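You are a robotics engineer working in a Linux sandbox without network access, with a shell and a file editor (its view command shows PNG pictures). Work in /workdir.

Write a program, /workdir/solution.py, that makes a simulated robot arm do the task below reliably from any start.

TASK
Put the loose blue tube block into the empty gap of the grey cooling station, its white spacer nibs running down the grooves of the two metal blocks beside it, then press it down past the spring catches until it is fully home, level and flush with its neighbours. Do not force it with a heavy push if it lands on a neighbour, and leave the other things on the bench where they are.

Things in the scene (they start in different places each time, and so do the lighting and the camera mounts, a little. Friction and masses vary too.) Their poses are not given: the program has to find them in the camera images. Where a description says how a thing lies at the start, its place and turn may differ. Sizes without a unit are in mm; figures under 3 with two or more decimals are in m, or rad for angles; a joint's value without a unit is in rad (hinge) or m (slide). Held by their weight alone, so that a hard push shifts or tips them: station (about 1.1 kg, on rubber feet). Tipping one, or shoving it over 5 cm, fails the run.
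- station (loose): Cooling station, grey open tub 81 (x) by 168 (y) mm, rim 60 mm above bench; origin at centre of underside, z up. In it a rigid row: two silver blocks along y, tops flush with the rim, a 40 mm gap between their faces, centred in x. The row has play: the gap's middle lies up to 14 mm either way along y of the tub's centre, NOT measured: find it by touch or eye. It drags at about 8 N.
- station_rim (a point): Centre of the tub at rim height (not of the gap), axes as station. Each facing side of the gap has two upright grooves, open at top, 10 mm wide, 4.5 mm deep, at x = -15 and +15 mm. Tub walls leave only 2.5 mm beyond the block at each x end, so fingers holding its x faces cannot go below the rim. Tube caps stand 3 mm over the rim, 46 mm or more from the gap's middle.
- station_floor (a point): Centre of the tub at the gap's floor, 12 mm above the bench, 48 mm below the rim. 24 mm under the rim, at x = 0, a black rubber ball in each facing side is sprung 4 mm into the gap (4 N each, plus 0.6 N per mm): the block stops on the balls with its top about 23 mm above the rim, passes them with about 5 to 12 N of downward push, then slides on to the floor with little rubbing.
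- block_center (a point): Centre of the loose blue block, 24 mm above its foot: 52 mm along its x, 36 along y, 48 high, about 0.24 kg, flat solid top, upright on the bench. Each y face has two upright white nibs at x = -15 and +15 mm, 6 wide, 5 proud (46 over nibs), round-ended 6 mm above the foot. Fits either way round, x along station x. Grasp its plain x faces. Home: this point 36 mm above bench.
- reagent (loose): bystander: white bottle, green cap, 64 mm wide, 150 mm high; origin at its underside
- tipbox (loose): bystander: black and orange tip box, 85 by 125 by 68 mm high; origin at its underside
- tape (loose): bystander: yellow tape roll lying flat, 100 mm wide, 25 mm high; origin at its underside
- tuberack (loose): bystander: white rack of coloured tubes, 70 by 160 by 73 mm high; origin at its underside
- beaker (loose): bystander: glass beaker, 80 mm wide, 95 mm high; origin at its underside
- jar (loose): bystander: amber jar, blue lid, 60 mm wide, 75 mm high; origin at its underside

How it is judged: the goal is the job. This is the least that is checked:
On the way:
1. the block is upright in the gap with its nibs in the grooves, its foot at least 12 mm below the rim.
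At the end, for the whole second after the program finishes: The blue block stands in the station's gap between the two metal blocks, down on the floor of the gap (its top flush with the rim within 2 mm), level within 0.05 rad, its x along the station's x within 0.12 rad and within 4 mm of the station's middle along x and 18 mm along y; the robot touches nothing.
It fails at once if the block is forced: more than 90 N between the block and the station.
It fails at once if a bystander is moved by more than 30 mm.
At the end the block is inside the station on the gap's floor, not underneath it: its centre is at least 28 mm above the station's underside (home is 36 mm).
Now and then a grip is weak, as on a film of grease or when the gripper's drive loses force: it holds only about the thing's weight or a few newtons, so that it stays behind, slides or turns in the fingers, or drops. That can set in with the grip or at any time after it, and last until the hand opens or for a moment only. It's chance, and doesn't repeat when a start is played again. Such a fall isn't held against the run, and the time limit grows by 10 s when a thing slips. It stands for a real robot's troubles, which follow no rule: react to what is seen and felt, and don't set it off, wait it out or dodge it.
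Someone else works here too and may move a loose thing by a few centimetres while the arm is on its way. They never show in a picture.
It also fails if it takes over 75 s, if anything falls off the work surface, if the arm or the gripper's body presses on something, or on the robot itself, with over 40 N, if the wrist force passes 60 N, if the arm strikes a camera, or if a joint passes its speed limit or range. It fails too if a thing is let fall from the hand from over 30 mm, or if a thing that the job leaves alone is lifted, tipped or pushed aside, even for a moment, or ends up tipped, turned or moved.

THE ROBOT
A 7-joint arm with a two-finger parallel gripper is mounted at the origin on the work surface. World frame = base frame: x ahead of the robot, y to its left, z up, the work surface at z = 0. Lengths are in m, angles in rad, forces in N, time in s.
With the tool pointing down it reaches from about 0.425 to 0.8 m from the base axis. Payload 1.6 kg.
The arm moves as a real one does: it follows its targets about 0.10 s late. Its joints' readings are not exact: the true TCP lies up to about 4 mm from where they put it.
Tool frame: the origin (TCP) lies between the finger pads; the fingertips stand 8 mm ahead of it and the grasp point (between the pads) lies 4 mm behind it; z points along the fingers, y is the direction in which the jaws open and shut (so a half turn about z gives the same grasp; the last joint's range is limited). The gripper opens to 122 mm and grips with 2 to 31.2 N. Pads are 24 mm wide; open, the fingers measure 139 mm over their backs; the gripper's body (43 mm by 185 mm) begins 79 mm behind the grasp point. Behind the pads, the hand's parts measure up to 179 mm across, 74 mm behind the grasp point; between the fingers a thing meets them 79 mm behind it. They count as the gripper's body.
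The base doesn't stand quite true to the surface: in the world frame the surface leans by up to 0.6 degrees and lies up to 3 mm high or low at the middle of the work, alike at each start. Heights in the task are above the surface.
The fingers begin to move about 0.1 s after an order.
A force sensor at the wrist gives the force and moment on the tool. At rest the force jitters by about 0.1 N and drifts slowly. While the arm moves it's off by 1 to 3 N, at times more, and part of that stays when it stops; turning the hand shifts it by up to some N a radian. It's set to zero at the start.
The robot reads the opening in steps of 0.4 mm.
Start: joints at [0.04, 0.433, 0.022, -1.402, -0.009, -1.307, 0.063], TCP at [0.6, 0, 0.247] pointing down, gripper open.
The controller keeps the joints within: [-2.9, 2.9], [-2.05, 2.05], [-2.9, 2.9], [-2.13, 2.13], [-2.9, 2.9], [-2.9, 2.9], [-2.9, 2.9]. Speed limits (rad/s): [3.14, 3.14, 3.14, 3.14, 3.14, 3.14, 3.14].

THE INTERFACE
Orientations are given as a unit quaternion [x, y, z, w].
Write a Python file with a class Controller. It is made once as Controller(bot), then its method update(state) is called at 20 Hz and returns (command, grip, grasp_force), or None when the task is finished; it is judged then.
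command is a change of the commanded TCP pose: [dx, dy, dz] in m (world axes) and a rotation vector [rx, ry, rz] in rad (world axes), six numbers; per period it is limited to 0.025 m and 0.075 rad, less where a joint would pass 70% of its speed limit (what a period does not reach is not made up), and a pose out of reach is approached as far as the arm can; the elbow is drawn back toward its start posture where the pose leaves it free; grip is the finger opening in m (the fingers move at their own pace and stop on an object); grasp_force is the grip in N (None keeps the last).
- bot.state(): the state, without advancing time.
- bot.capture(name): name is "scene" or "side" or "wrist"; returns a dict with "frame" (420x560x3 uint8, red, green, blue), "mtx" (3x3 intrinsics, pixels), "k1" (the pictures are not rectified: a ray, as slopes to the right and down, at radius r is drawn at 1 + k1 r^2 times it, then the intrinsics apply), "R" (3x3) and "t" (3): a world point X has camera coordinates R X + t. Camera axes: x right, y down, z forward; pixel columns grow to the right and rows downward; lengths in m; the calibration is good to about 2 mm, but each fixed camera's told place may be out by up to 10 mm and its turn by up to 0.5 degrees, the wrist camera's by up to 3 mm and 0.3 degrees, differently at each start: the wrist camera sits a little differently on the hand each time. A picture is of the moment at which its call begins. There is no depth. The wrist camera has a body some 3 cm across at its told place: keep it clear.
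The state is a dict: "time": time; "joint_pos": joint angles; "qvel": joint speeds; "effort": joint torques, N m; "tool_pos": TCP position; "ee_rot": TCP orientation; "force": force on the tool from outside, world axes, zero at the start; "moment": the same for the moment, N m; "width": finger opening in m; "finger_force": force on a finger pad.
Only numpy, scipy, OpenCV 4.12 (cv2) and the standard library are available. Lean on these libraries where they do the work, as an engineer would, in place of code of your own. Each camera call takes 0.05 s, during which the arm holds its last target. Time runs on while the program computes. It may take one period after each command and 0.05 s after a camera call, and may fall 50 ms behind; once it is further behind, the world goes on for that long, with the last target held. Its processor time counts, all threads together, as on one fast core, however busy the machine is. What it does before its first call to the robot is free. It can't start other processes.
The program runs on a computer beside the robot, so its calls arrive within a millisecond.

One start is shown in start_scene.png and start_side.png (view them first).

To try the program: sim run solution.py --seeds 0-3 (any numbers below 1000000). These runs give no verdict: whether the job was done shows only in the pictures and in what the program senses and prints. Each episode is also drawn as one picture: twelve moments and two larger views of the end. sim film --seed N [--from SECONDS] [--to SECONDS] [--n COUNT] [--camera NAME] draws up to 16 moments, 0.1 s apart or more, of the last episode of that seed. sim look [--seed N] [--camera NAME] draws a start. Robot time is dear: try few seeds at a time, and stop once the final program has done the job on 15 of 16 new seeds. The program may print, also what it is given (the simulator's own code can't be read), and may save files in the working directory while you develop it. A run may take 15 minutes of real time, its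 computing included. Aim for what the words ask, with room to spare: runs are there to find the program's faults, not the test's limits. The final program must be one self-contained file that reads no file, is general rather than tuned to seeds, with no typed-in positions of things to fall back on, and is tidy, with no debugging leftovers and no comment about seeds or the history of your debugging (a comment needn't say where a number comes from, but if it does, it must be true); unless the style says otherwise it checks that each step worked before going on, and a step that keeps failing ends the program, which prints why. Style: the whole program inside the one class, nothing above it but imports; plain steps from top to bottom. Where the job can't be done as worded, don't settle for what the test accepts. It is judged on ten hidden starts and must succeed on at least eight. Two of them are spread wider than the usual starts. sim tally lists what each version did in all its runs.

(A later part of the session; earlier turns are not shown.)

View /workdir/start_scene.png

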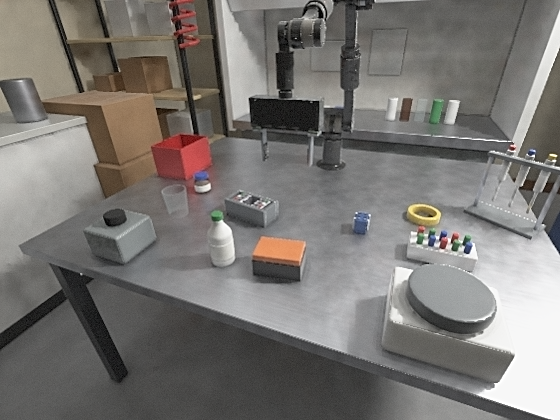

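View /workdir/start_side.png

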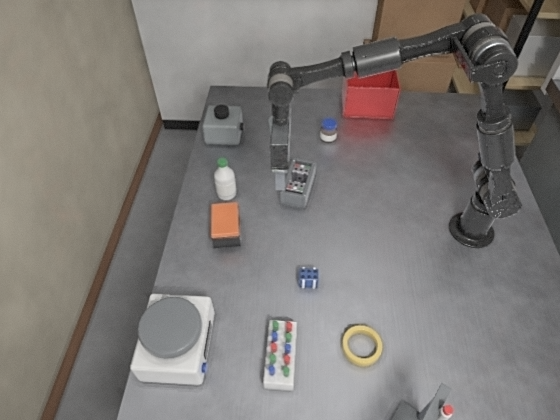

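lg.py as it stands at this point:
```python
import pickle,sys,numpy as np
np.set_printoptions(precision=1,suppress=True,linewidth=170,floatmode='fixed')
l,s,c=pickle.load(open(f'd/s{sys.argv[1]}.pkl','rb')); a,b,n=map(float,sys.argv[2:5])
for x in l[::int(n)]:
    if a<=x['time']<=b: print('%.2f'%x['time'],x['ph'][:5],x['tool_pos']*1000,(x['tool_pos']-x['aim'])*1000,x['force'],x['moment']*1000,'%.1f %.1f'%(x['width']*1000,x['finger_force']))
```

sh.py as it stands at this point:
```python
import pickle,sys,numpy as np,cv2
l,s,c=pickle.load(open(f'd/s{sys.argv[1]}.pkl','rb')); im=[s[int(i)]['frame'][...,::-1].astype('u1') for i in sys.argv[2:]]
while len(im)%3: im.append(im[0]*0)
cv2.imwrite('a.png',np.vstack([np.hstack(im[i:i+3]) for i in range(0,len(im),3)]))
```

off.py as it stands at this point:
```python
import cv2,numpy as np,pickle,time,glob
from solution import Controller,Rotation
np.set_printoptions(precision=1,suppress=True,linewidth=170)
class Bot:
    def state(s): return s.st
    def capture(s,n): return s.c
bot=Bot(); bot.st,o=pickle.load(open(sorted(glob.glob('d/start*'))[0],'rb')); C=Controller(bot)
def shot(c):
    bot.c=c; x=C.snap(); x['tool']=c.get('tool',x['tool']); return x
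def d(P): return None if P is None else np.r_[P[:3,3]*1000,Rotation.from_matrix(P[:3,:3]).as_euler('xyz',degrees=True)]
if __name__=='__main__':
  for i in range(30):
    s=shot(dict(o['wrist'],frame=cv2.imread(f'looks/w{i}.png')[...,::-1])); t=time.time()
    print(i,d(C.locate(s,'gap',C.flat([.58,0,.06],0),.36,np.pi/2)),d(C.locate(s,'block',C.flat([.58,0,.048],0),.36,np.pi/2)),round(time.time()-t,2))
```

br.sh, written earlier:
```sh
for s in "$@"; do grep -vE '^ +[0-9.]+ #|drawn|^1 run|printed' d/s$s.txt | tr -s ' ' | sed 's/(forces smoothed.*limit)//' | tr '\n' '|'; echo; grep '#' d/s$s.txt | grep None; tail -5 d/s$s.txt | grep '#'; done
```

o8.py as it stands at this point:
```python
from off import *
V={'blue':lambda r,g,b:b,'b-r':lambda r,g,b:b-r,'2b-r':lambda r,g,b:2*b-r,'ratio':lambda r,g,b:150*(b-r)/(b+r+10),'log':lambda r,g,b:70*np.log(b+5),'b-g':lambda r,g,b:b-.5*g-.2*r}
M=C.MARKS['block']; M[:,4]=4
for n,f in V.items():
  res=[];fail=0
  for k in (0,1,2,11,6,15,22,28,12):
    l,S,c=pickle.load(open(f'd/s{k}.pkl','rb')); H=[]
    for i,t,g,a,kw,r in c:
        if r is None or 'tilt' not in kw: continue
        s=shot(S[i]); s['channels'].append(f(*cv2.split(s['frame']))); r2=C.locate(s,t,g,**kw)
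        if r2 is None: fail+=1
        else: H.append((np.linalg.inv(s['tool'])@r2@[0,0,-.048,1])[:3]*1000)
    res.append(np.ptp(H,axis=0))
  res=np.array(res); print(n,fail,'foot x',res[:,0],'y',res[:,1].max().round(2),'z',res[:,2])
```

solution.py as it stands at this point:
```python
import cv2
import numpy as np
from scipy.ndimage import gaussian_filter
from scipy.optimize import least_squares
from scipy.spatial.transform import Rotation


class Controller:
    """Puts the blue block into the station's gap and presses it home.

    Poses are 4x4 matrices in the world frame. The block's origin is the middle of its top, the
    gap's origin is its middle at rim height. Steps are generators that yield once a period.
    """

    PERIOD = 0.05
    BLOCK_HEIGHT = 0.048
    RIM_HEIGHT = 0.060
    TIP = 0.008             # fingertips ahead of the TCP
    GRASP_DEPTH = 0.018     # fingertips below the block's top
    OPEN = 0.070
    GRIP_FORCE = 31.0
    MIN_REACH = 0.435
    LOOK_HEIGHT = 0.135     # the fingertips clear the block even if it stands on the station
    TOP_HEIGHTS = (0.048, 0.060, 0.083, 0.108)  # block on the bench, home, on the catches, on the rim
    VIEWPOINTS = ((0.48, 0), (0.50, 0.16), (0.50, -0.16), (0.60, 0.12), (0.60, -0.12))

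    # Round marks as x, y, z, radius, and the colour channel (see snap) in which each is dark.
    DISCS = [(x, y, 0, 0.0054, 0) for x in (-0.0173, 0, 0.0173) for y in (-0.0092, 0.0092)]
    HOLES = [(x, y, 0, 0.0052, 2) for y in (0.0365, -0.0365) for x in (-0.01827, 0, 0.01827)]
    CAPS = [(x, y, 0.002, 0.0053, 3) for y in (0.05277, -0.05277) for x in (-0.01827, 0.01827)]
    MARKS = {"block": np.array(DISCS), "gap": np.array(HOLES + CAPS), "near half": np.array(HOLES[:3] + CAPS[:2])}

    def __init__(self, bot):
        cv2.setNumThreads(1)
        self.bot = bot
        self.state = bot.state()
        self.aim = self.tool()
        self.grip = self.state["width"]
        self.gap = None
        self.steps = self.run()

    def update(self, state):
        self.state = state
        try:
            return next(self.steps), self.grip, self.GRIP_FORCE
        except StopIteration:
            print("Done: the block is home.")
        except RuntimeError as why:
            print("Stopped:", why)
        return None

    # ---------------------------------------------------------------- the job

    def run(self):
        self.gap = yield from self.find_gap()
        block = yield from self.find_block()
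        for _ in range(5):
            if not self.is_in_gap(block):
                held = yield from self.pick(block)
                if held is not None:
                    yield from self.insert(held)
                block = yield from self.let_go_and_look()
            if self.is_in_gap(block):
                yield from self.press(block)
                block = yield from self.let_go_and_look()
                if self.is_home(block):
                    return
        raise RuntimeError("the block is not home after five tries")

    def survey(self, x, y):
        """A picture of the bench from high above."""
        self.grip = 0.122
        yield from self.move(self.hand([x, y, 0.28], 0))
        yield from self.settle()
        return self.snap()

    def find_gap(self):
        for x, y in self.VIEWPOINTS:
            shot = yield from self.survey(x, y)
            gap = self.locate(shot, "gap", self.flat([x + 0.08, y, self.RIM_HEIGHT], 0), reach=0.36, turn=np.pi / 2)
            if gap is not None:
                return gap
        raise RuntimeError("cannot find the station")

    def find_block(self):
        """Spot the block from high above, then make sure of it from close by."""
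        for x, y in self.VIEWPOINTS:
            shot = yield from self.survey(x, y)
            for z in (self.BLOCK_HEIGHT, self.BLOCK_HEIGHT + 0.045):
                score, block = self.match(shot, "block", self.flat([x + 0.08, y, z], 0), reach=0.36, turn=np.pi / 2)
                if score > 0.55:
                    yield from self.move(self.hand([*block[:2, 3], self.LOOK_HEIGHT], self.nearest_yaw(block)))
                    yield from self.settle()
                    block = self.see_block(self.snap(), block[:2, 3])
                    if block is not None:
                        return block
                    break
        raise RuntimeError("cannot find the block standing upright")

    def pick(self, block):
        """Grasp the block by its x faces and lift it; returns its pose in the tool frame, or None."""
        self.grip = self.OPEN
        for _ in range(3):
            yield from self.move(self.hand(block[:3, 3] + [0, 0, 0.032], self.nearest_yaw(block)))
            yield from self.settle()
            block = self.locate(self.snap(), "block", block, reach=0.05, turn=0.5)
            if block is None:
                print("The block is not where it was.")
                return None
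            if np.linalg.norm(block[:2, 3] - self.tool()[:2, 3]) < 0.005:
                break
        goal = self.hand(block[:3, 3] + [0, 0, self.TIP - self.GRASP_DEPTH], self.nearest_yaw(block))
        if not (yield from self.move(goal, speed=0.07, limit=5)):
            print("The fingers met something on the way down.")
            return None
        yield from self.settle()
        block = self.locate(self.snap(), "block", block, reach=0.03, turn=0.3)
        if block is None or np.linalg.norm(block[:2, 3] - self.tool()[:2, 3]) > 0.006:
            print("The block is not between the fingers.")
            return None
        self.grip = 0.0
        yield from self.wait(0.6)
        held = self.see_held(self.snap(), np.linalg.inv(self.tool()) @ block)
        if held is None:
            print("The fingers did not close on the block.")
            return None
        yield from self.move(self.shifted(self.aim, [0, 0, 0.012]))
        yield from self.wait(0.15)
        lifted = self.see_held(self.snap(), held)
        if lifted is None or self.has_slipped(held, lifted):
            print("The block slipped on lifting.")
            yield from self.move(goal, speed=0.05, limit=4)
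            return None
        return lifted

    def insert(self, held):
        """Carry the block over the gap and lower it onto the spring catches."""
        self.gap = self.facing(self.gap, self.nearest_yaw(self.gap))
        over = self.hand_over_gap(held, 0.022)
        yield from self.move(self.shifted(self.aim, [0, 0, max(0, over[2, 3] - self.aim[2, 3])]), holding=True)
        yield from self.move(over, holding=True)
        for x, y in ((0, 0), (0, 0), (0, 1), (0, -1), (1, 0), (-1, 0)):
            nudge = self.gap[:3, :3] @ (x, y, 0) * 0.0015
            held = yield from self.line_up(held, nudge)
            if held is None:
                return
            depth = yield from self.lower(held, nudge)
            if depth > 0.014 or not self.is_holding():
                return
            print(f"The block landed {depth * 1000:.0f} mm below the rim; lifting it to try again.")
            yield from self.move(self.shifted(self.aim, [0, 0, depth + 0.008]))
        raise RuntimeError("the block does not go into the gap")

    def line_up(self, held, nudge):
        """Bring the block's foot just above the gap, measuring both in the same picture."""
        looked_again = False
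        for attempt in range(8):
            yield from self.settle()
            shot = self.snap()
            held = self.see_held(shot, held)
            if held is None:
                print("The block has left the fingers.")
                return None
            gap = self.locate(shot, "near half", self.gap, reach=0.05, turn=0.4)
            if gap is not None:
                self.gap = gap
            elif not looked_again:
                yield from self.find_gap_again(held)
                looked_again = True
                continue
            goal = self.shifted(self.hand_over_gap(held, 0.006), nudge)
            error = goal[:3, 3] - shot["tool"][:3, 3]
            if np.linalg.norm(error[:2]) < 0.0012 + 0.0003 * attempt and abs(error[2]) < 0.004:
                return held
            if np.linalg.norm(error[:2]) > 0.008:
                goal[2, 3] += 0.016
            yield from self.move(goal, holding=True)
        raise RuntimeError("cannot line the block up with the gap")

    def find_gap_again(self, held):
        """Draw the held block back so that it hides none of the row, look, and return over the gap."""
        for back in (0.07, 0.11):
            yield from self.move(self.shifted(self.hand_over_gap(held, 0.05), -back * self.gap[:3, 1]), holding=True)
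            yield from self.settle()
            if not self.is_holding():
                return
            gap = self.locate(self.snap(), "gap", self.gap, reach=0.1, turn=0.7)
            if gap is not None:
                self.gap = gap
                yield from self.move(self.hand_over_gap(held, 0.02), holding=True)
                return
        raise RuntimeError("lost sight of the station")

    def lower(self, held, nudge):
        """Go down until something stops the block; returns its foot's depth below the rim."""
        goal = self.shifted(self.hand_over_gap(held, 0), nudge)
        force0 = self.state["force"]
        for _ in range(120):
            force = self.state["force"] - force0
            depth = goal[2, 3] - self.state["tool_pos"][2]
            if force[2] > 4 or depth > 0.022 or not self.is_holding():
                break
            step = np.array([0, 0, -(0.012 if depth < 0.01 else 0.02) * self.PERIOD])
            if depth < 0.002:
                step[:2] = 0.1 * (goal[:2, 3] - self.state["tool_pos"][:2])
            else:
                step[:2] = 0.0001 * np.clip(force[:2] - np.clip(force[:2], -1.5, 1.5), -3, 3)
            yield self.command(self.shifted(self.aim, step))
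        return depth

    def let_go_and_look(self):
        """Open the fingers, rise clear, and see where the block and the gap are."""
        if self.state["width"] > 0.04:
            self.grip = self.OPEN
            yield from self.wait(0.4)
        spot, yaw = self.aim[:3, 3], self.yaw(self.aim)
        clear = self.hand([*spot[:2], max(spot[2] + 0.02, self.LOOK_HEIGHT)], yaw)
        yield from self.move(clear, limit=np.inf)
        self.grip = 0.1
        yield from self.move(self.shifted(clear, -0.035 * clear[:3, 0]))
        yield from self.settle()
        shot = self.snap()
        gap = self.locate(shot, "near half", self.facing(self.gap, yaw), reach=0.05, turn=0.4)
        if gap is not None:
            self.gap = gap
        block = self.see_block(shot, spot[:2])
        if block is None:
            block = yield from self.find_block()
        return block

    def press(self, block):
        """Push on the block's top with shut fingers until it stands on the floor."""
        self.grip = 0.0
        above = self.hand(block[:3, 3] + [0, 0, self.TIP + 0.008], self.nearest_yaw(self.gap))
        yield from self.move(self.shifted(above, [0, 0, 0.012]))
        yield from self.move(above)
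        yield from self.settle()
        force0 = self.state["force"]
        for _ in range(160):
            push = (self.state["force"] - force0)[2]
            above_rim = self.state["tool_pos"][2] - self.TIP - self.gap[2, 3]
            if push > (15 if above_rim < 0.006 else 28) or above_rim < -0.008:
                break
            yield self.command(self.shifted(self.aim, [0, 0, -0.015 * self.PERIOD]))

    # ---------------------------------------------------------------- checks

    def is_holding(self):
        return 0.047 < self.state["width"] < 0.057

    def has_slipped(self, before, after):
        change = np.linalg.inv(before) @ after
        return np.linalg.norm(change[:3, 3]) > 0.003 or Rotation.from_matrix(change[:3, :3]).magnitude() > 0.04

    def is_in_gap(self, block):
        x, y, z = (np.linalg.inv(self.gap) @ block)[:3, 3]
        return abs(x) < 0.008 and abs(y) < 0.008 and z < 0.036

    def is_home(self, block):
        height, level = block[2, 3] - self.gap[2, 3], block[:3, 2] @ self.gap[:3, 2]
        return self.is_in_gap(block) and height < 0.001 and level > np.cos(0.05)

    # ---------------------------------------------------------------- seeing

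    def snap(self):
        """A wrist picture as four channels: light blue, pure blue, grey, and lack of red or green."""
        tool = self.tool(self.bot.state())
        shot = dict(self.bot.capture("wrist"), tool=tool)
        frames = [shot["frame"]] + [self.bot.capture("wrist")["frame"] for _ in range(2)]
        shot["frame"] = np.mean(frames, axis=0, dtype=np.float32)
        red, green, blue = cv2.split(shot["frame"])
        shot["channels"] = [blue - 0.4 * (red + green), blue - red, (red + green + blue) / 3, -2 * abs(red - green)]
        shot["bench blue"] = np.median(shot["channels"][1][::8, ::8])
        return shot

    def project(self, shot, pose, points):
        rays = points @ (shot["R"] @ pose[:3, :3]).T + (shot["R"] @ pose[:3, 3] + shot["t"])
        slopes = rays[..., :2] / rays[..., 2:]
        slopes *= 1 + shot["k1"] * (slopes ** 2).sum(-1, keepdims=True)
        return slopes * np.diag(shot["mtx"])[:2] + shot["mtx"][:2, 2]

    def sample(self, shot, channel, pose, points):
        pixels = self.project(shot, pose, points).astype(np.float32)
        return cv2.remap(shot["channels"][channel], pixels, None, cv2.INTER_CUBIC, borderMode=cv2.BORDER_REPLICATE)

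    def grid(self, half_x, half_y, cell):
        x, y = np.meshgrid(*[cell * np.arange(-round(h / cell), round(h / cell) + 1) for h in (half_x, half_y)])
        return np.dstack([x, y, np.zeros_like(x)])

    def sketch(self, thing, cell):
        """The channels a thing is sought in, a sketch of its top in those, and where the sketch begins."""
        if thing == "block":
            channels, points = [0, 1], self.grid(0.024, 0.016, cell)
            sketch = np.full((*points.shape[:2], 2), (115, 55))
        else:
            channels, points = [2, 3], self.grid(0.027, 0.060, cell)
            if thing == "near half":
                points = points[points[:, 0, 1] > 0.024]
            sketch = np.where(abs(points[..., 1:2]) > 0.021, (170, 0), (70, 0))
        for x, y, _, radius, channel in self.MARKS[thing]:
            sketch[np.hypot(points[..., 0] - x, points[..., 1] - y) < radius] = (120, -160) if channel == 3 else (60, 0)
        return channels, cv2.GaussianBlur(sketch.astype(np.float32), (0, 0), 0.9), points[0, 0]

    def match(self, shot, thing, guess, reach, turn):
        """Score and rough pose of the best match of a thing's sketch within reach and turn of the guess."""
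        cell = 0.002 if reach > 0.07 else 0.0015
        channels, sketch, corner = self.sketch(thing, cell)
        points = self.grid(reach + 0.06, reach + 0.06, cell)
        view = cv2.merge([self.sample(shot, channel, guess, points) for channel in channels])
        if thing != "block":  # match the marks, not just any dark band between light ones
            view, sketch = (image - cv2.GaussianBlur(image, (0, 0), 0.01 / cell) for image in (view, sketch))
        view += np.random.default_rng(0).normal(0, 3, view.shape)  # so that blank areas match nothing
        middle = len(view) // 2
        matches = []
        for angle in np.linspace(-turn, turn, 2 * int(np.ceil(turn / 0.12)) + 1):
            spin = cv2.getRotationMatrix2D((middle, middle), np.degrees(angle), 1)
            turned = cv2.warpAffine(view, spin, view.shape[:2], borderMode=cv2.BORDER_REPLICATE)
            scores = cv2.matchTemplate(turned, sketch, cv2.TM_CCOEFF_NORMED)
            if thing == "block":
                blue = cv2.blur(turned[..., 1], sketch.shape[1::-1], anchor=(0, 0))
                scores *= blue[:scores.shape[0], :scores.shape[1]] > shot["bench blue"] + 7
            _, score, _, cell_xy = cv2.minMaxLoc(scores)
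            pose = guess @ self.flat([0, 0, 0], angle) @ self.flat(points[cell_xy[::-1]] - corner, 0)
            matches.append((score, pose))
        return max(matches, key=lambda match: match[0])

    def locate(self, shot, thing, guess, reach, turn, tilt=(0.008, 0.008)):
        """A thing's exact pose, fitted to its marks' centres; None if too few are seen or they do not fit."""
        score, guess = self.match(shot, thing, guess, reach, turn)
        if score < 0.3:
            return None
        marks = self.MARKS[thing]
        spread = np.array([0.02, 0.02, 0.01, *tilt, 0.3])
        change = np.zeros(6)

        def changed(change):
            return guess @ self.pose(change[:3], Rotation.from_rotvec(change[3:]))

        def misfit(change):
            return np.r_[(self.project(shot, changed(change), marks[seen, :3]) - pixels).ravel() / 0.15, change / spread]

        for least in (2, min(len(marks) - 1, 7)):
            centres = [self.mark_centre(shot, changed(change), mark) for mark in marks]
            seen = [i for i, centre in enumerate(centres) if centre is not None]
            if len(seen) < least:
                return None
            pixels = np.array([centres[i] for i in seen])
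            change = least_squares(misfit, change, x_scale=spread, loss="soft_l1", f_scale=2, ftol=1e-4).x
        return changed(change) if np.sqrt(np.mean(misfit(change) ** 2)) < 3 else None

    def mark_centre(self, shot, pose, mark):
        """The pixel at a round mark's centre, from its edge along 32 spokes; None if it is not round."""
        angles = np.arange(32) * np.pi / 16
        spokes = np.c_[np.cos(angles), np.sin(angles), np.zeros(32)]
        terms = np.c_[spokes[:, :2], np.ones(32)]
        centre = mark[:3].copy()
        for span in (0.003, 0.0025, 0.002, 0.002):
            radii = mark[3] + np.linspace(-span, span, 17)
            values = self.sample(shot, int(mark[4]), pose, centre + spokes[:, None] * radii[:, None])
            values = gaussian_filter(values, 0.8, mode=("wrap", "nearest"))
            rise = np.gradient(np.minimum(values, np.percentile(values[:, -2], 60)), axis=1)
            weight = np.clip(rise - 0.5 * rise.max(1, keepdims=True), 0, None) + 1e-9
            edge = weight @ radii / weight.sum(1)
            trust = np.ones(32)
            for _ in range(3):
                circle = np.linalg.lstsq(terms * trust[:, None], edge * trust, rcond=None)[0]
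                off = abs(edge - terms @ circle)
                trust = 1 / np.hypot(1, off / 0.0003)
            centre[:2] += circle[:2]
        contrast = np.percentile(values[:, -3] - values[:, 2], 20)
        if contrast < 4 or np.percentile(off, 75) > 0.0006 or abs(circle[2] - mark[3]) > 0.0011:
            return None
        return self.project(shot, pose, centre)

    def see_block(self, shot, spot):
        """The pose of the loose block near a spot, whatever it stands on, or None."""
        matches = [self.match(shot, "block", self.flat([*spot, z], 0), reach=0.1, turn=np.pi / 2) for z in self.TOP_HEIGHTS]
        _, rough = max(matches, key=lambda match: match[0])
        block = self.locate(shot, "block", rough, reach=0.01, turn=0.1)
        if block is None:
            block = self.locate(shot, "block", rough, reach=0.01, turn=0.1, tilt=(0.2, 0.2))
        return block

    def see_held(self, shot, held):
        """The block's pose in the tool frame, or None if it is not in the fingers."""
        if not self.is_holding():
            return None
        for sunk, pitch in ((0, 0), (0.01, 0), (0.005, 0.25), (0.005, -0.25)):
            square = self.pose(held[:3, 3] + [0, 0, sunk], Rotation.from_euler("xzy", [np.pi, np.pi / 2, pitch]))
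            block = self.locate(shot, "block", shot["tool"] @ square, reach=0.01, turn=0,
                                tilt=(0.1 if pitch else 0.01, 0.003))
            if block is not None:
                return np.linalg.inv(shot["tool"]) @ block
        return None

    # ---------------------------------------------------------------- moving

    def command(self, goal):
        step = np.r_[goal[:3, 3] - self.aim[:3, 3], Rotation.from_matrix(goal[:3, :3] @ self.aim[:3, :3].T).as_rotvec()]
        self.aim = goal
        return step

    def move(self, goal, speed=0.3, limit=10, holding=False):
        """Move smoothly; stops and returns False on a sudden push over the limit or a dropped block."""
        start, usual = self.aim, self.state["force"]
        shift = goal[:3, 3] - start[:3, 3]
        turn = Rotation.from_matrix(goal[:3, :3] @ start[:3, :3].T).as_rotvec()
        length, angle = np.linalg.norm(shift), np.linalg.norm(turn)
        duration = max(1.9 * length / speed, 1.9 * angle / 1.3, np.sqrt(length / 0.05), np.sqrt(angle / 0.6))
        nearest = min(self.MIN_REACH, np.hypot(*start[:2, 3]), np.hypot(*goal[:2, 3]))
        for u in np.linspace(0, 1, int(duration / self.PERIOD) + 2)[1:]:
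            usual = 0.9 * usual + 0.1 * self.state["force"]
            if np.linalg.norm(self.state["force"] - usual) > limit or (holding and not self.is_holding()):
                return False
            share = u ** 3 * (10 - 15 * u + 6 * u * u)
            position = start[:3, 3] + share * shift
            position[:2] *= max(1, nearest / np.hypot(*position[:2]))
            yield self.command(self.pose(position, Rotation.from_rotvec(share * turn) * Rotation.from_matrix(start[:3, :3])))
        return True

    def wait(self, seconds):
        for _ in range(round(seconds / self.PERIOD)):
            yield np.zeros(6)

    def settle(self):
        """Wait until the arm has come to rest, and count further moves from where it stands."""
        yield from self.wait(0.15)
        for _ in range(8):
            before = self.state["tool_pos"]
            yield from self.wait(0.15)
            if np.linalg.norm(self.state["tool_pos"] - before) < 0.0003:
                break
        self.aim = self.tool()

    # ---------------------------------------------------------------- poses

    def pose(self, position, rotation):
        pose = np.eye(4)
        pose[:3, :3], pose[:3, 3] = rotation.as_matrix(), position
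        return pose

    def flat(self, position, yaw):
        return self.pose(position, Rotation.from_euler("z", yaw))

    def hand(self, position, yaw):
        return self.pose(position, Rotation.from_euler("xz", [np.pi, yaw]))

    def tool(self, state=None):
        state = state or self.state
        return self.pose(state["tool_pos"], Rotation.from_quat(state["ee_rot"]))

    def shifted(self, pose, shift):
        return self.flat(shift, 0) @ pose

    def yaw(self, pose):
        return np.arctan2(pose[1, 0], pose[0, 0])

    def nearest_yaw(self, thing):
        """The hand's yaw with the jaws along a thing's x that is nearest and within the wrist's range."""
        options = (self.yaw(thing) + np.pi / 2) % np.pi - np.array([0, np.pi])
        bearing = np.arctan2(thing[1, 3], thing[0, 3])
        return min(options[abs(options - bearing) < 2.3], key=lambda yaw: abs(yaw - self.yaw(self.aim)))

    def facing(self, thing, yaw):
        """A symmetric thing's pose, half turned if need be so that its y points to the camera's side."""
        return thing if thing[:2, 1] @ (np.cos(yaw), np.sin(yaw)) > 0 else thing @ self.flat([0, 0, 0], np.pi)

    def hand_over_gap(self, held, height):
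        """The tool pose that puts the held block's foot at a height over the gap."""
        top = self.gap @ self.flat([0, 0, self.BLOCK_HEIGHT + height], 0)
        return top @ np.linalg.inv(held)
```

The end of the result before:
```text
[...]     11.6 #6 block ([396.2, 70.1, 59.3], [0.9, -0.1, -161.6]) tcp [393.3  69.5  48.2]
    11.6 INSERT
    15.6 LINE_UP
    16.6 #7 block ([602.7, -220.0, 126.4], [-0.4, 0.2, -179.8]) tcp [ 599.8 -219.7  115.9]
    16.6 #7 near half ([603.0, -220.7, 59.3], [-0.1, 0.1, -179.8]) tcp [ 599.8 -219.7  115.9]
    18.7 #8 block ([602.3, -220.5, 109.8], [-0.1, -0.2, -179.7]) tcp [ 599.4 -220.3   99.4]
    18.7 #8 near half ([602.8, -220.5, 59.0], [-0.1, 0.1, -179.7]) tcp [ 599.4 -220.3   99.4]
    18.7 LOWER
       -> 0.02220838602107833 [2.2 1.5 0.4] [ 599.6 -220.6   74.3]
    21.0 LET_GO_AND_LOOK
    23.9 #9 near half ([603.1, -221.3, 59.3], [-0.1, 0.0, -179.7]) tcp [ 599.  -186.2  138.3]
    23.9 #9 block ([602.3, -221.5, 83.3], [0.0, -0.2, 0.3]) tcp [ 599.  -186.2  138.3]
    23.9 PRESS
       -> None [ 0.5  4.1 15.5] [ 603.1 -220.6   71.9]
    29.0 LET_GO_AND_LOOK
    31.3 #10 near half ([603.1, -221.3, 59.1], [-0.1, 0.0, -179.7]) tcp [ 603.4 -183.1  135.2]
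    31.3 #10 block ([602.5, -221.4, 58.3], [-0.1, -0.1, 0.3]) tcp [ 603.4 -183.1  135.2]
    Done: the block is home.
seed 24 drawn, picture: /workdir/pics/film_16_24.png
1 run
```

```bash
cd /workdir; python3 lg.py 17 26 29.5 3; cat > inj.txt <<'E'

_D=Controller
class Controller(_D):
    fired=None
    def update(s,st):
        r=super().update(st)
        if r is None: return r
        dist=np.hypot(*(st['tool_pos'][:2]-s.gap[:2,3])) if s.gap is not None else 9
        if DROP is not None and s.fired is None and s.ph in('insert','line_up') and st['tool_pos'][2]>.1 and dist<DROP:
            s.fired=st['time']; print('%.1f INJECT DROP'%st['time'],dist)
        if s.fired is not None and st['time']<s.fired+.2: return r[0],0.056,2
        return r
    def find_gap(s):
        g=yield from super().find_gap()
        return g@s.flat(SHIFT,0.15 if any(SHIFT) else 0)
    n=0
    def lower(s,held,nudge):
        s.n+=1
        if BIAS and s.n<=len(BIAS):
            b=s.gap[:3,:3]@BIAS[s.n-1]; yield from s.move(s.shifted(s.aim,b)); yield from s.settle(); nudge=nudge+b
        return (yield from super().lower(held,nudge))
E
cat > inj.sh <<'E'
# name seed params
cat solution.py wrap.txt inj.txt > inj.py; echo "DROP=None;SHIFT=[0,0,0];BIAS=None;$3" >> inj.py
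sim run inj.py --seeds $2 > d/s$1.txt; f=$(ls d/last_*.pkl 2>/dev/null| tail -1); [ -n "$f" ] && mv $f d/s$1.pkl; bash br.sh $1; grep drawn d/s$1.txt
E
bash inj.sh i1 4 "SHIFT=[0.01,0.04,0];BIAS=[(0,.004,0),(.0035,0,0)]"; bash inj.sh i2 7 "DROP=0.15"; bash inj.sh i3 5 "DROP=0.05"
```

```text
26.11 press [593.1 130.4 102.3] [0.4 0.5 0.2] [-1.2 -2.0 -0.2] [ 78.4 -60.0 -82.5] 0.4 0.0
26.26 press [592.9 129.6 102.2] [ 0.2 -0.3  0.0] [-1.4 -1.7  0.0] [ 74.3 -55.5 -82.5] 0.4 0.0
26.41 press [592.8 129.4 102.1] [ 0.1 -0.5 -0.1] [-1.3 -1.8  0.0] [ 69.8 -49.2 -91.8] 0.4 0.0
26.56 press [592.8 129.4 101.9] [0.0 0.0 1.4] [-1.2 -1.6  0.4] [ 78.7 -46.1 -80.3] 0.4 0.0
26.71 press [592.7 129.3  99.8] [-0.1 -0.1  1.4] [-1.3 -1.2  0.5] [ 79.1 -61.9 -87.2] 0.4 0.0
26.86 press [592.4 129.1  97.9] [-0.4 -0.3  1.9] [-1.7 -1.3  2.2] [ 83.9 -37.6 -83.8] 0.4 0.8
27.01 press [592.8 129.0  97.5] [ 0.0 -0.4  3.7] [-2.1 -1.8  7.4] [111.1 183.9 -87.3] 0.4 3.3
27.16 press [592.9 128.8  97.1] [ 0.2 -0.6  5.5] [-3.5 -1.9 11.2] [115.4 492.6 -76.0] 0.4 5.5
27.31 press [592.6 128.9  94.5] [-0.2 -0.5  5.1] [-3.9 -1.9  7.0] [106.0 396.4 -81.2] 0.4 3.6
27.46 press [591.9 128.8  89.3] [-0.9 -0.6  2.3] [-2.2 -1.9  3.1] [126.8 168.8 -89.3] 0.4 1.5
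27.61 press [591.7 128.9  86.4] [-1.1 -0.5  1.6] [-3.2 -1.5  3.8] [117.6 308.1 -90.8] 0.4 1.9
27.76 press [591.6 129.0  83.7] [-1.2 -0.4  1.1] [-4.0 -1.6  4.3] [129.2 436.6 -69.0] 0.4 2.1
27.91 press [591.4 129.1  81.3] [-1.3 -0.3  1.0] [-4.2 -1.5  4.1] [122.1 558.9 -77.6] 0.4 1.8
28.06 press [591.4 129.2  79.1] [-1.4 -0.2  1.0] [-5.7 -1.9  4.3] [140.4 724.7 -76.5] 0.4 2.2
28.21 press [591.9 129.4  76.8] [-0.9 -0.0  1.0] [-5.7 -1.2  4.4] [128.4 761.5 -85.7] 0.4 2.0
28.36 press [592.3 129.5  74.7] [-0.4  0.1  1.1] [-5.5 -1.2  4.0] [124.9 674.7 -79.8] 0.4 1.9
28.51 press [592.1 129.3  73.1] [-0.6 -0.1  1.8] [-6.6 -1.6  7.3] [136.2 889.9 -85.0] 0.4 3.8
28.66 press [592.2 129.3  73.0] [-0.6 -0.1  3.9] [-8.6 -1.4 12.7] [ 134.2 1270.3  -87.1] 0.4 6.3
28.81 let_g [592.3 129.3  72.9] [-0.5 -0.1  5.3] [-10.4  -1.6  17.7] [ 129.6 1635.3  -89.1] 0.4 8.8
28.96 let_g [592.3 129.3  72.9] [-0.5 -0.1  2.9] [-10.6  -1.6  18.0] [ 122.5 1689.1  -83.2] 0.4 8.9
29.11 let_g [592.2 129.3  72.9] [-0.6 -0.1 -4.9] [-7.3 -1.0 14.7] [ 231.3 1047.4  -89.1] 0.4 7.3
29.26 let_g [592.3 128.6  73.8] [ -0.5  -0.8 -17.1] [-0.6 -1.3 -1.2] [ 81.0 -84.2 -86.1] 0.4 0.0
29.41 let_g [591.1 126.9  90.0] [ -1.6  -2.5 -16.5] [-2.0 -2.8  0.2] [ 69.7 -40.1 -82.2] 0.4 0.0
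seed 4: ran (37.39 s, 1.84 s of it while the program computed)| peaks : {'wrist_N': 20.96, 'joint_speed': 0.35}| 0.0 FIND_GAP| 1.9 FIND_BLOCK| 7.7 PICK| 12.8 INSERT| 17.1 LINE_UP| 23.6 LOWER| -> 0.0212747078505771 [2.2 8.6 1.6] [610.2 226.9 76. ]| 25.7 LET_GO_AND_LOOK| 28.6 PRESS| -> None [-4.4 2.6 19. ] [613.1 231. 73.4]| 33.1 LET_GO_AND_LOOK| Done: the block is home.|
    35.6 #11 near half ([612.3, 227.0, 59.5], [-0.3, 0.2, 163.2]) tcp [622.7 266.5 133.8]
    35.6 #11 block ([614.0, 227.5, 57.8], [-0.2, -0.0, -17.2]) tcp [622.7 266.5 133.8]
seed 4 drawn, picture: /workdir/pics/film_18_4.png
seed 7: ran (40.83 s, 5.93 s of it while the program computed)| peaks : {'wrist_N': 2.5, 'joint_speed': 0.41}| 0.0 FIND_GAP| 1.9 FIND_BLOCK| 7.2 PICK| 13.2 INSERT| 15.3 INJECT DROP 0.14359835347796113| 15.7 MOVE STOPPED [-1. -0.1 -1.5] 0.043911| 15.7 LINE_UP| The block has left the fingers.| 16.9 LET_GO_AND_LOOK| 19.0 FIND_BLOCK| Stopped: cannot find the block standing upright|
    19.0 #8 block None tcp [470.4 -23.8 138.5]
    19.0 #8 block None tcp [470.4 -23.8 138.5]
    19.0 #8 block None tcp [470.4 -23.8 138.5]
seed 7 drawn, picture: /workdir/pics/film_19_7.png
seed 5: ran (38.35 s, 2.3 s of it while the program computed)| peaks : {'wrist_N': 6.94, 'joint_speed': 0.38}| 0.0 FIND_GAP| 1.9 FIND_BLOCK| 7.1 PICK| 12.1 INSERT| 14.9 INJECT DROP 0.043741307851750774| 15.5 LINE_UP| 19.8 LOWER| -> 0.0032836223054519276 [ 2.7 -0.7 3.4] [457.5 -80.2 113.5]| The block landed 3 mm below the rim; lifting it to try again.| 21.5 LINE_UP| 22.3 LOWER| -> 0.003421274259182497 [2.8 0.7 3.4] [456.4 -81. 113.5]| The block landed 3 mm below the rim; lifting it to try again.| 24.0 LINE_UP| 25.4 LOWER| -> 0.003464389960703848 [2.5 0.7 3.6] [456.1 -82.5 113.5]| The block landed 3 mm below the rim; lifting it to try again.| 27.2 LINE_UP| 28.8 LOWER| -> 0.0033341898381366447 [2.9 0. 3.3] [456.5 -79.7 113.5]| The block landed 3 mm below the rim; lifting it to try again.| 30.5 LINE_UP| 32.0 LOWER| -> 0.0033563055916090434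 [2.8 0.3 3.1] [455.4 -80.2 113.3]| The block landed 3 mm below the rim; lifting it to try again.| 33.7 LINE_UP| 35.3 LOWER| -> 0.003560576726218845 [2.9 0.6 2.6] [457.7 -81.1 113.7]| The block landed 4 mm below the rim; lifting it to try again.| Stopped: the block does not go into the gap|
    16.4 #7 block None tcp [456.5 -85.9 116. ]
    16.4 #7 block None tcp [456.5 -85.9 116. ]
    18.6 #8 block None tcp [457.8 -79.2 122.2]
    18.6 #8 block None tcp [457.8 -79.2 122.2]
    19.8 #9 block None tcp [456.8 -80.4 123.7]
    19.8 #9 block None tcp [456.8 -80.4 123.7]
    22.3 #10 block None tcp [457.2 -80.7 122.4]
    22.3 #10 block None tcp [457.2 -80.7 122.4]
    24.7 #11 block None tcp [456.  -80.8 122.4]
    24.7 #11 block None tcp [456.  -80.8 122.4]
    25.4 #12 block None tcp [457.  -82.1 122.8]
    25.4 #12 block None tcp [457.  -82.1 122.8]
    27.9 #13 block None tcp [455.8 -82.2 122.3]
    27.9 #13 block None tcp [455.8 -82.2 122.3]
    28.8 #14 block None tcp [457.6 -79.2 123.2]
    28.8 #14 block None tcp [457.6 -79.2 123.2]
    31.3 #15 block None tcp [456.3 -79.2 122.4]
    31.3 #15 block None tcp [456.3 -79.2 122.4]
    32.0 #16 block None tcp [456.9 -80.8 123.5]
    32.0 #16 block None tcp [456.9 -80.8 123.5]
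    34.5 #17 block None tcp [455.2 -80.4 122.2]
    34.5 #17 block None tcp [455.2 -80.4 122.2]
    35.3 #18 block None tcp [459.  -81.  124.3]
    35.3 #18 block None tcp [459.  -81.  124.3]
seed 5 drawn, picture: /workdir/pics/film_20_5.png
```

```bash
cd /workdir; cat d/si1.txt | sed -n 12,30p; sed -n 12,32p d/si3.txt; python3 lg.py i1 22.5 26 3; python3 sh.py i2 7 8 9; cp a.png b.png; python3 sh.py i3 7 9 18; python3 -c "
import cv2,numpy as np;cv2.imwrite('a.png',np.vstack([cv2.imread('b.png'),cv2.imread('a.png')]))"
```

View /workdir/a.png

```text
    12.8 #6 block ([568.5, -173.6, 56.2], [0.7, -0.0, -123.2]) tcp [ 567.9 -174.    45.4]
    12.8 INSERT
    17.1 LINE_UP
    18.5 #7 block ([632.5, 265.6, 126.7], [-0.2, 0.1, 171.9]) tcp [631.9 266.  116. ]
    18.5 #7 near half ([611.8, 227.5, 59.1], [-0.1, 0.2, 163.2]) tcp [631.9 266.  116. ]
    20.8 #8 block ([611.7, 227.3, 129.4], [-0.1, 0.2, 163.2]) tcp [611.2 227.7 118.8]
    20.8 #8 near half ([612.2, 227.9, 59.8], [-0.3, 0.2, 163.3]) tcp [611.2 227.7 118.8]
    22.1 #9 block ([611.9, 227.9, 113.8], [-0.3, 0.1, 163.3]) tcp [611.4 228.4 103.2]
    22.1 #9 near half ([612.2, 228.0, 59.9], [-0.3, 0.2, 163.3]) tcp [611.4 228.4 103.2]
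    23.6 LOWER
       -> 0.0212747078505771 [2.2 8.6 1.6] [610.2 226.9  76. ]
    25.7 LET_GO_AND_LOOK
    28.6 #10 near half ([612.3, 227.3, 59.5], [-0.3, 0.2, 163.2]) tcp [620.3 260.1 135. ]
    28.6 #10 block ([612.7, 233.1, 80.4], [-5.0, 0.0, -16.7]) tcp [620.3 260.1 135. ]
    28.6 PRESS
       -> None [-4.4  2.6 19. ] [613.1 231.   73.4]
    33.1 LET_GO_AND_LOOK
    35.6 #11 near half ([612.3, 227.0, 59.5], [-0.3, 0.2, 163.2]) tcp [622.7 266.5 133.8]
    35.6 #11 block ([614.0, 227.5, 57.8], [-0.2, -0.0, -17.2]) tcp [622.7 266.5 133.8]
    12.1 #6 block ([505.0, 99.8, 58.5], [0.6, -0.0, -147.2]) tcp [505.1  99.8  47.4]
    12.1 INSERT
    14.9 INJECT DROP 0.043741307851750774
    15.5 LINE_UP
    16.4 #7 block None tcp [456.5 -85.9 116. ]
    16.4 #7 block None tcp [456.5 -85.9 116. ]
    16.4 #7 block ([456.3, -87.3, 104.3], [-20.0, 0.6, 177.0]) tcp [456.5 -85.9 116. ]
    16.4 #7 near half ([456.3, -84.5, 58.7], [0.1, 0.2, 171.3]) tcp [456.5 -85.9 116. ]
    18.6 #8 block None tcp [457.8 -79.2 122.2]
    18.6 #8 block None tcp [457.8 -79.2 122.2]
    18.6 #8 block ([456.7, -84.4, 112.1], [0.9, 0.1, 171.3]) tcp [457.8 -79.2 122.2]
    18.6 #8 near half ([456.3, -85.9, 58.7], [0.1, 0.2, 171.3]) tcp [457.8 -79.2 122.2]
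    19.8 #9 block None tcp [456.8 -80.4 123.7]
    19.8 #9 block None tcp [456.8 -80.4 123.7]
    19.8 #9 block ([455.7, -85.5, 113.6], [0.1, 0.3, 171.3]) tcp [456.8 -80.4 123.7]
    19.8 #9 near half ([456.5, -85.8, 58.7], [0.1, 0.3, 171.1]) tcp [456.8 -80.4 123.7]
    19.8 LOWER
       -> 0.0032836223054519276 [ 2.7 -0.7  3.4] [457.5 -80.2 113.5]
    The block landed 3 mm below the rim; lifting it to try again.
    21.5 LINE_UP
    22.3 #10 block None tcp [457.2 -80.7 122.4]
22.62 line_ [609.8 224.1 100.1] [-0.5 -0.5 -3.0] [ 1.8  4.8 -2.7] [120.1 -37.1 -38.8] 51.8 31.0
22.77 line_ [610.1 223.4  99.9] [-0.1 -1.2 -3.2] [ 1.6  4.7 -2.3] [129.4 -63.4 -35.0] 51.8 31.0
22.92 line_ [609.8 224.3  99.7] [-0.5 -0.3 -3.4] [ 1.9  4.5 -2.7] [146.1 -70.3 -42.8] 51.8 31.0
23.07 line_ [609.5 225.2 100.6] [-0.7  0.6 -2.5] [ 1.7  4.7 -2.8] [171.7 -46.7 -42.3] 51.8 31.0
23.22 line_ [610.1 224.8 102.2] [-0.2  0.3 -0.9] [ 1.9  5.0 -2.4] [141.7 -58.7 -42.5] 51.8 31.0
23.37 line_ [610.4 224.8 103.0] [ 0.1  0.2 -0.1] [ 1.5  4.5 -2.5] [140.8 -54.5 -32.9] 51.8 31.0
23.52 line_ [610.1 224.5 103.0] [-0.1 -0.0 -0.1] [ 1.7  4.6 -2.4] [146.0 -45.5 -41.2] 51.8 31.0
23.67 lower [610.2 224.5 103.2] [-0.0  0.0  0.6] [ 1.6  4.5 -2.6] [149.6 -41.4 -34.4] 51.8 31.0
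23.82 lower [610.3 224.6 102.6] [0.1 0.1 1.9] [ 1.8  4.4 -2.4] [137.9 -38.2 -39.8] 51.8 31.0
23.97 lower [610.5 224.6 101.9] [0.3 0.2 3.0] [ 1.6  4.6 -2.6] [141.3 -48.0 -33.4] 51.8 31.0
24.12 lower [610.6 224.6 101.1] [0.5 0.2 4.0] [ 1.7  4.6 -2.4] [139.8 -36.3 -21.2] 51.8 31.0
24.27 lower [610.7 224.7 100.4] [0.7 0.3 5.0] [ 1.5  4.5 -2.6] [136.6 -31.2 -37.5] 51.8 31.0
24.42 lower [610.6 224.6  98.0] [0.7 0.3 4.5] [ 1.7  4.8 -2.8] [141.4 -42.8 -35.6] 51.8 31.0
24.57 lower [611.2 225.4  94.8] [1.4 1.2 3.0] [ 1.8  5.7 -2.5] [171.9 -54.3 -37.0] 51.8 31.0
24.72 lower [611.1 225.9  91.8] [1.2 1.7 1.9] [ 2.3  5.8 -1.7] [ 312.3 -104.2  -27.2] 51.8 31.0
24.87 lower [610.5 226.2  89.7] [0.7 2.0 1.5] [ 2.0  5.8 -1.7] [ 412.1 -130.3  -46.7] 51.8 31.0
25.02 lower [610.5 226.5  88.1] [0.7 2.2 1.7] [ 2.3  5.9 -1.8] [ 581.8 -201.8  -27.3] 51.8 31.0
25.17 lower [610.2 226.6  86.0] [0.4 2.2 1.9] [ 2.4  7.5 -1.6] [ 698.7 -240.3  -41.5] 51.8 31.0
25.32 lower [610.1 226.7  83.3] [0.3 1.7 2.2] [ 2.6  7.9 -2.0] [ 791.5 -247.0  -40.6] 51.8 31.0
25.47 lower [610.0 226.8  80.2] [0.2 1.2 2.1] [ 2.5  8.0 -2.0] [ 852.2 -259.5  -35.9] 51.8 31.0
25.62 lower [610.1 226.9  77.2] [0.2 0.7 2.0] [ 2.8  8.6 -1.8] [ 896.4 -273.7  -37.6] 51.8 31.0
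25.77 let_g [610.3 226.9  75.7] [0.4 0.2 2.5] [1.1 8.5 3.9] [837.6  53.0 -45.3] 51.8 31.0
25.92 let_g [611.9 221.4  74.0] [ 2.1 -5.3  0.9] [4.0 4.9 0.8] [ 210.4 -228.3  -58.3] 63.9 0.0
```

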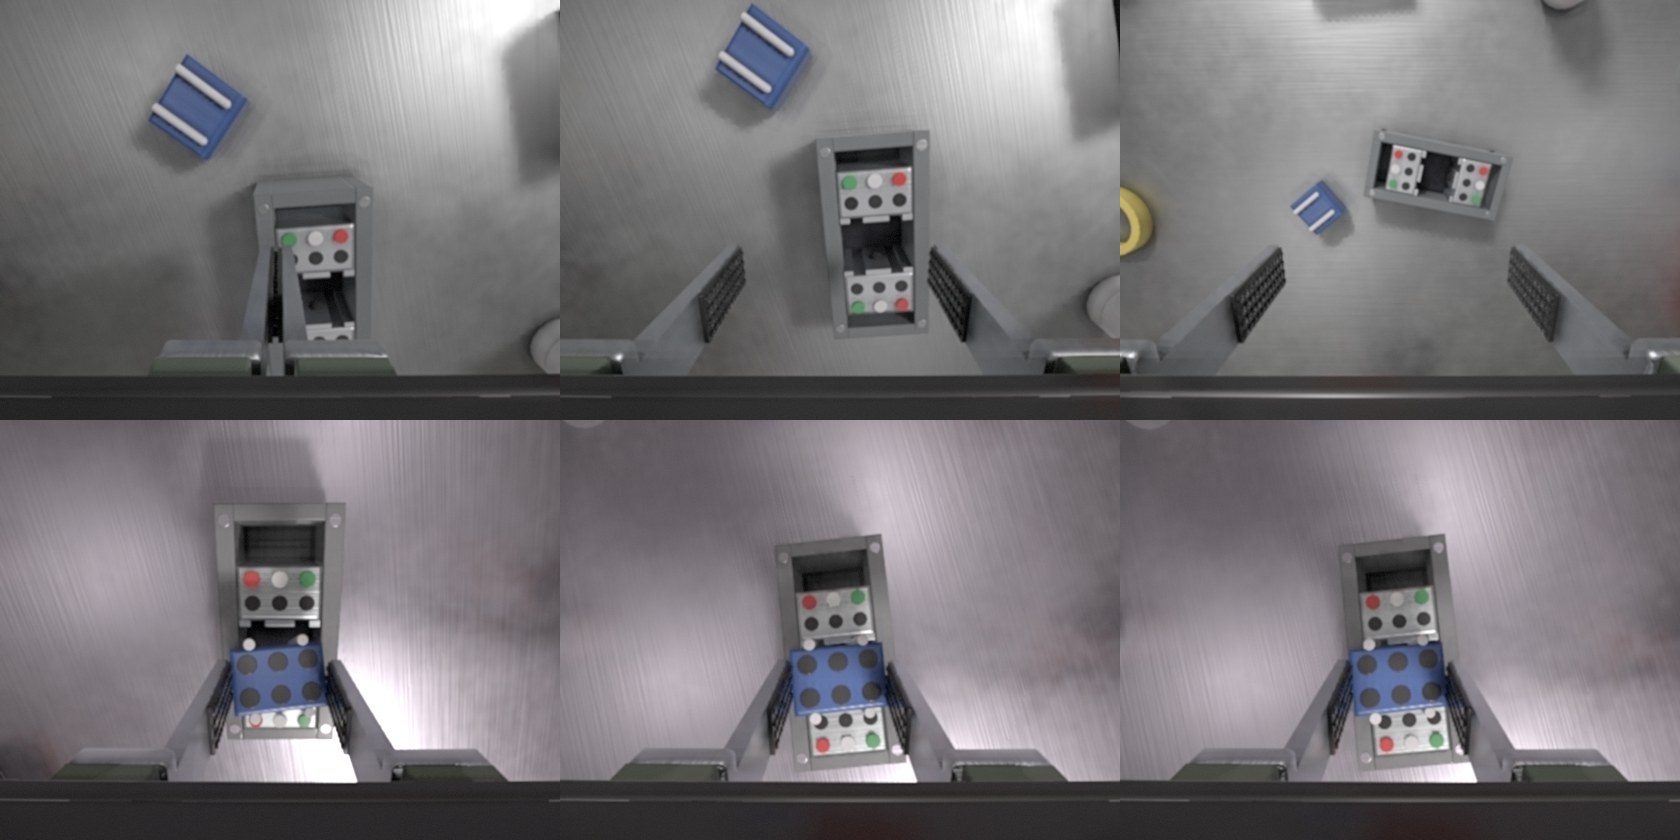

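```bash
cd /workdir; python3 - <<'E'
s=open('solution.py').read()
def rep(a,b):
    global s
    assert a in s,a
    s=s.replace(a,b)
def cut(a,b,new):
    global s
    i=s.index(a); j=s.index(b,i); s=s[:i]+new+s[j:]
cut("        for x, y in ((0, 0), (0, 0)","    def line_up(",'''        for tries_left in (1, 0):
            held = yield from self.line_up(held)
            if held is None:
                if self.state["width"] > 0.02:
                    yield from self.descend(0.03, limit=4, speed=0.03)
                return
            at_rim = self.hand_over_gap(held, 0)[2, 3]
            yield from self.descend(at_rim - 0.022, limit=4, speed=0.015)
            depth = at_rim - self.state["tool_pos"][2]
            if depth > 0.014 or not self.is_holding():
                return
            print("The block landed on a neighbour.")
            if tries_left:
                yield from self.move(self.shifted(self.aim, [0, 0, depth + 0.012]), limit=np.inf)

''')
rep("line_up(self, held, nudge)","line_up(self, held)")
rep("self.shifted(self.hand_over_gap(held, 0.006), nudge)","self.hand_over_gap(held, 0.006)")
rep('''print("The block has left the fingers.")''','''print("The block has slipped from its place in the fingers.")''')
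rep('''        raise RuntimeError("cannot line the block up with the gap")''','''        print("The block does not stay lined up with the gap.")
        return None''')
cut("    def lower(","    def let_go_and_look(","")
cut("        force0 = self.state[\"force\"]\n        for _ in range(160)","    # ---------------------------------------------------------------- checks",'''        flush = self.gap[2, 3] + self.TIP
        if (yield from self.descend(flush + 0.009, limit=28, speed=0.015)):
            yield from self.descend(flush - 0.008, limit=10, speed=0.012)

''')
rep("    def wait(",'''    def descend(self, lowest, limit, speed):
        """Go down, giving way sideways, until the TCP is at a height (True) or pushed back too hard (False)."""
        free = self.state["force"]
        while self.state["tool_pos"][2] > lowest:
            force = self.state["force"] - free
            if force[2] > limit or self.aim[2, 3] < lowest - 0.02:
                return False
            sideways = np.clip(force[:2] - np.clip(force[:2], -1.5, 1.5), -3, 3)
            yield self.command(self.shifted(self.aim, [*(0.0001 * sideways), -speed * self.PERIOD]))
        return True

    def wait(''')
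rep("self.move(self.hand(block[:3, 3] + [0, 0, 0.032], self.nearest_yaw(block)))","self.move(self.hand_over_block(block, 0.032))")
rep('''            if np.linalg.norm(block[:2, 3] - self.tool()[:2, 3]) < 0.005:''','''            if self.off_axis(block) < 0.005:''')
rep("self.hand(block[:3, 3] + [0, 0, self.TIP - self.GRASP_DEPTH], self.nearest_yaw(block))","self.hand_over_block(block, self.TIP - self.GRASP_DEPTH)")
rep("np.linalg.norm(block[:2, 3] - self.tool()[:2, 3]) > 0.006","self.off_axis(block) > 0.006")
rep("    def has_slipped(",'''    def off_axis(self, block):
        return np.linalg.norm((np.linalg.inv(self.tool()) @ block)[:2, 3])

    def has_slipped(''')
rep("    def hand_over_gap(",'''    def hand_over_block(self, block, height):
        """The tool pose square to the block, at a height over its top."""
        yaw = self.nearest_yaw(block)
        if block[2, 2] > np.cos(0.04):
            return self.hand(block[:3, 3] + [0, 0, height], yaw)
        return self.facing(block, yaw) @ self.hand([0, 0, height], np.pi / 2)

    def hand_over_gap(''')
cut("        for sunk, pitch in","            if block is not None:\n                return np.linalg.inv",'''        firm, loose = (0.01, 0.003), (0.2, 0.1)
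        for sunk, pitch, tilt in ((0, 0, firm), (0.01, 0, firm), (0.005, 0, loose), (0.005, 0.3, loose), (0.005, -0.3, loose)):
            square = self.pose(held[:3, 3] + [0, 0, sunk], Rotation.from_euler("xzy", [np.pi, np.pi / 2, pitch]))
            block = self.locate(shot, "block", shot["tool"] @ square, reach=0.01, turn=0, tilt=tilt)
''')
rep('''        block = self.locate(shot, "block", rough, reach=0.01, turn=0.1)
        if block is None:
            block = self.locate(shot, "block", rough, reach=0.01, turn=0.1, tilt=(0.2, 0.2))
        return block
''','''        return self.locate(shot, "block", rough, reach=0.01, turn=0.1, tilt=(0.1, 0.1))
''')
rep("reach=0.05, turn=0.5)","reach=0.05, turn=0.5, tilt=(0.03, 0.03))")
open('solution.py','w').write(s)
w=open('wrap.txt').read().replace("line_up lower","line_up descend").replace("('lower','press')","('descend',)")
open('wrap.txt','w').write(w)
w=open('inj.txt').read(); w=w[:w.index("    n=0\n")]+'''    n=0
    def descend(s,*a,**k):
        s.n+=1
        if BIAS and s.n<=len(BIAS):
            b=s.gap[:3,:3]@BIAS[s.n-1]; yield from s.move(s.shifted(s.aim,b+[0,0,.003])); yield from s.settle()
        return (yield from super().descend(*a,**k))
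'''
open('inj.txt','w').write(w)
E
cat > o9.py <<'E'
from off import *
for k in (0,1,2,11,6,15,22,28,12,9,24,17):
    l,S,c=pickle.load(open(f'd/s{k}.pkl','rb')); i,t,g,a,kw,r=c[-1]; gap=[x[5] for x in c if x[1]=='near half'][-1]
    b=C.see_block(shot(S[i]),r[:2,3]); print(k,d(np.linalg.inv(gap)@b))
E
python3 o9.py
bash inj.sh i3 5 "DROP=0.05"; bash inj.sh i4 19 "DROP=0.3";  bash inj.sh i5 23 "SHIFT=[0.0,-0.045,0];BIAS=[(0,.007,0),(.006,0,0)]"
```

```text
0 [ 0.1 -0.4 -0.2  2.   0.2  0. ]
1 [ -0.5   0.5   0.   -2.3   0.5 179.9]
2 [ 0.6  0.1 -0.9  3.5 -0.   0. ]
11 [  0.6  -0.   -0.6  -2.6   0.6 180. ]
6 [-2.  -0.5 -0.8  2.5  0.5  0. ]
15 [-0.1 -0.2 -0.6  1.4 -0.8 -0. ]
22 [-0.2  0.2 -0.9  2.7 -0.7 -0.2]
28 [ 1.5  0.4 -0.4  3.1 -0.3 -0.1]
12 [ 0.6  0.2 -0.1  2.5 -0.3  0. ]
9 [   0.6    0.2   -0.4   -1.5    0.7 -179.9]
24 [  0.6   0.1  -0.4  -1.9  -1.4 179.9]
17 [ 2.   0.  -0.6  2.7  0.8  0. ]
seed 5: ran (33.3 s, 2.15 s of it while the program computed)| peaks : {'wrist_N': 20.72, 'joint_speed': 0.36}| 0.0 FIND_GAP| 1.9 FIND_BLOCK| 7.1 PICK| 12.1 INSERT| 14.8 INJECT DROP 0.04367128596729981| 15.4 LINE_UP| 19.5 DESCEND| -> True [ 3.8 -0.9 -1.1] [457.7 -81.5 95. ]| 21.7 LET_GO_AND_LOOK| 24.8 PRESS| 27.0 DESCEND| -> True [ 0.3 -0.3 4.7] [458.6 -86.2 75.1]| 28.7 DESCEND| -> False [-2.5 1.1 16.9] [458.6 -86.3 71.9]| 29.1 LET_GO_AND_LOOK| Done: the block is home.|
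    16.3 #7 block None tcp [456.5 -86.  116.2]
    16.3 #7 block None tcp [456.5 -86.  116.2]
    18.7 #8 block None tcp [459.2 -79.8 122.6]
    18.7 #8 block None tcp [459.2 -79.8 122.6]
    19.5 #9 block None tcp [457.6 -81.2 123.3]
    19.5 #9 block None tcp [457.6 -81.2 123.3]
    31.5 #11 near half ([456.3, -85.2, 58.8], [0.1, 0.2, 171.3]) tcp [465.3 -50.8 135.7]
    31.5 #11 block ([458.3, -86.3, 58.0], [-2.2, 0.6, -9.1]) tcp [465.3 -50.8 135.7]
seed 5 drawn, picture: /workdir/pics/film_21_5.png
seed 19: ran (41.22 s, 5.92 s of it while the program computed)| peaks : {'wrist_N': 3.24, 'joint_speed': 0.42}| 0.0 FIND_GAP| 1.9 FIND_BLOCK| 6.9 PICK| 12.9 INSERT| 15.7 INJECT DROP 0.29145209132732025| 16.1 MOVE STOPPED [-0.8 0.2 0.1] 0.043911| 16.1 LINE_UP| The block has slipped from its place in the fingers.| 17.2 LET_GO_AND_LOOK| 19.3 FIND_BLOCK| Stopped: cannot find the block standing upright|
    19.3 #8 block None tcp [ 469.8 -103.3  136.9]
    19.3 #8 block None tcp [ 469.8 -103.3  136.9]
seed 19 drawn, picture: /workdir/pics/film_22_19.png
seed 23: stopped at 71.83 s: the program stopped with an error, or used up its computing time (71.83 s, 2.83 s of it while the program computed)| peaks : {'wrist_N': 16.51, 'joint_speed': 0.35}; upsets: ['block was moved 27 mm at 4.7 s']| Traceback (most recent call last):| File "/workdir/inj.py", line 511, in update| r=super().update(st)| File "/workdir/inj.py", line 485, in update| if r is None or (st['time']>73 and len(s.log)%20==0): pickle.dump((s.log,s.shots,s.calls),open('/workdir/d/last_%d.pkl'%s.__dict__.setdefault('id',time.time()*1000),'wb'))| ~~~~~~~~~~~^^^^^^^^^^^^^^^^^^^^^^^^^^^^^^^^^^^^^^^^^^^^^^^^^^^^^^^^^^^^^^^^^^^^^^^^^^^^^^^^^^^^^^^^^^^^^^^^^^^^^^^^^^| OSError: [Errno 27] File too large| 0.0 FIND_GAP| 1.9 FIND_BLOCK| 6.6 PICK| 12.3 INSERT| 15.1 LINE_UP| 19.6 DESCEND| -> False [-4.8 3.7 0.9] [583.2 85.4 102.3]| The block landed on a neighbour.| 20.8 LINE_UP| 27.3 DESCEND| -> False [-4.9 3.5 1.7] [587.6 77. 102.3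]| The block landed on a neighbour.| 28.0 LET_GO_AND_LOOK| 30.6 PICK| 35.5 INSERT| 36.8 LINE_UP| 40.0 DESCEND| -> True [-4.4 3.9 -2.1] [580.1 78.3 77.7]| 42.2 LET_GO_AND_LOOK| 45.1 PRESS| 47.6 DESCEND| -> True [-3.8 3.3 3.1] [580.8 78.1 80.1]| 49.3 DESCEND| -> False [-8.2 3. 14.3] [580.7 78.2 72.7]| 50.2 LET_GO_AND_LOOK| 52.9 PRESS| 55.7 DESCEND| -> True [-4.4 3.7 0.1] [580.6 78.5 79.1]| 55.7 DESCEND| -> False [-6.3 4.2 10.5] [580.7 78.3 72.7]| 56.6 LET_GO_AND_LOOK| 59.2 PRESS| 62.0 DESCEND| -> True [-4.3 3.6 0.1] [580.6 78.6 79. ]| 62.0 DESCEND| -> False [-6.8 4.2 10.5] [580.6 78.5 72.7]| 62.9 LET_GO_AND_LOOK| 65.6 PRESS| 68.1 DESCEND| -> True [-4.5 3.6 -0.1] [580.6 79.1 79. ]| 68.1 DESCEND| -> False [-6.7 4.1 10.4] [580.7 78.5 72.7]| 69.0 LET_GO_AND_LOOK| Stopped: the block is not home after five tries|
    71.7 #26 near half ([580.0, 78.6, 63.3], [-0.1, 0.3, -15.6]) tcp [571.2  44.8 135.1]
    71.7 #26 block ([580.6, 78.6, 63.1], [3.2, -0.1, -15.7]) tcp [571.2  44.8 135.1]
seed 23 drawn, picture: /workdir/pics/film_23_23.png
```

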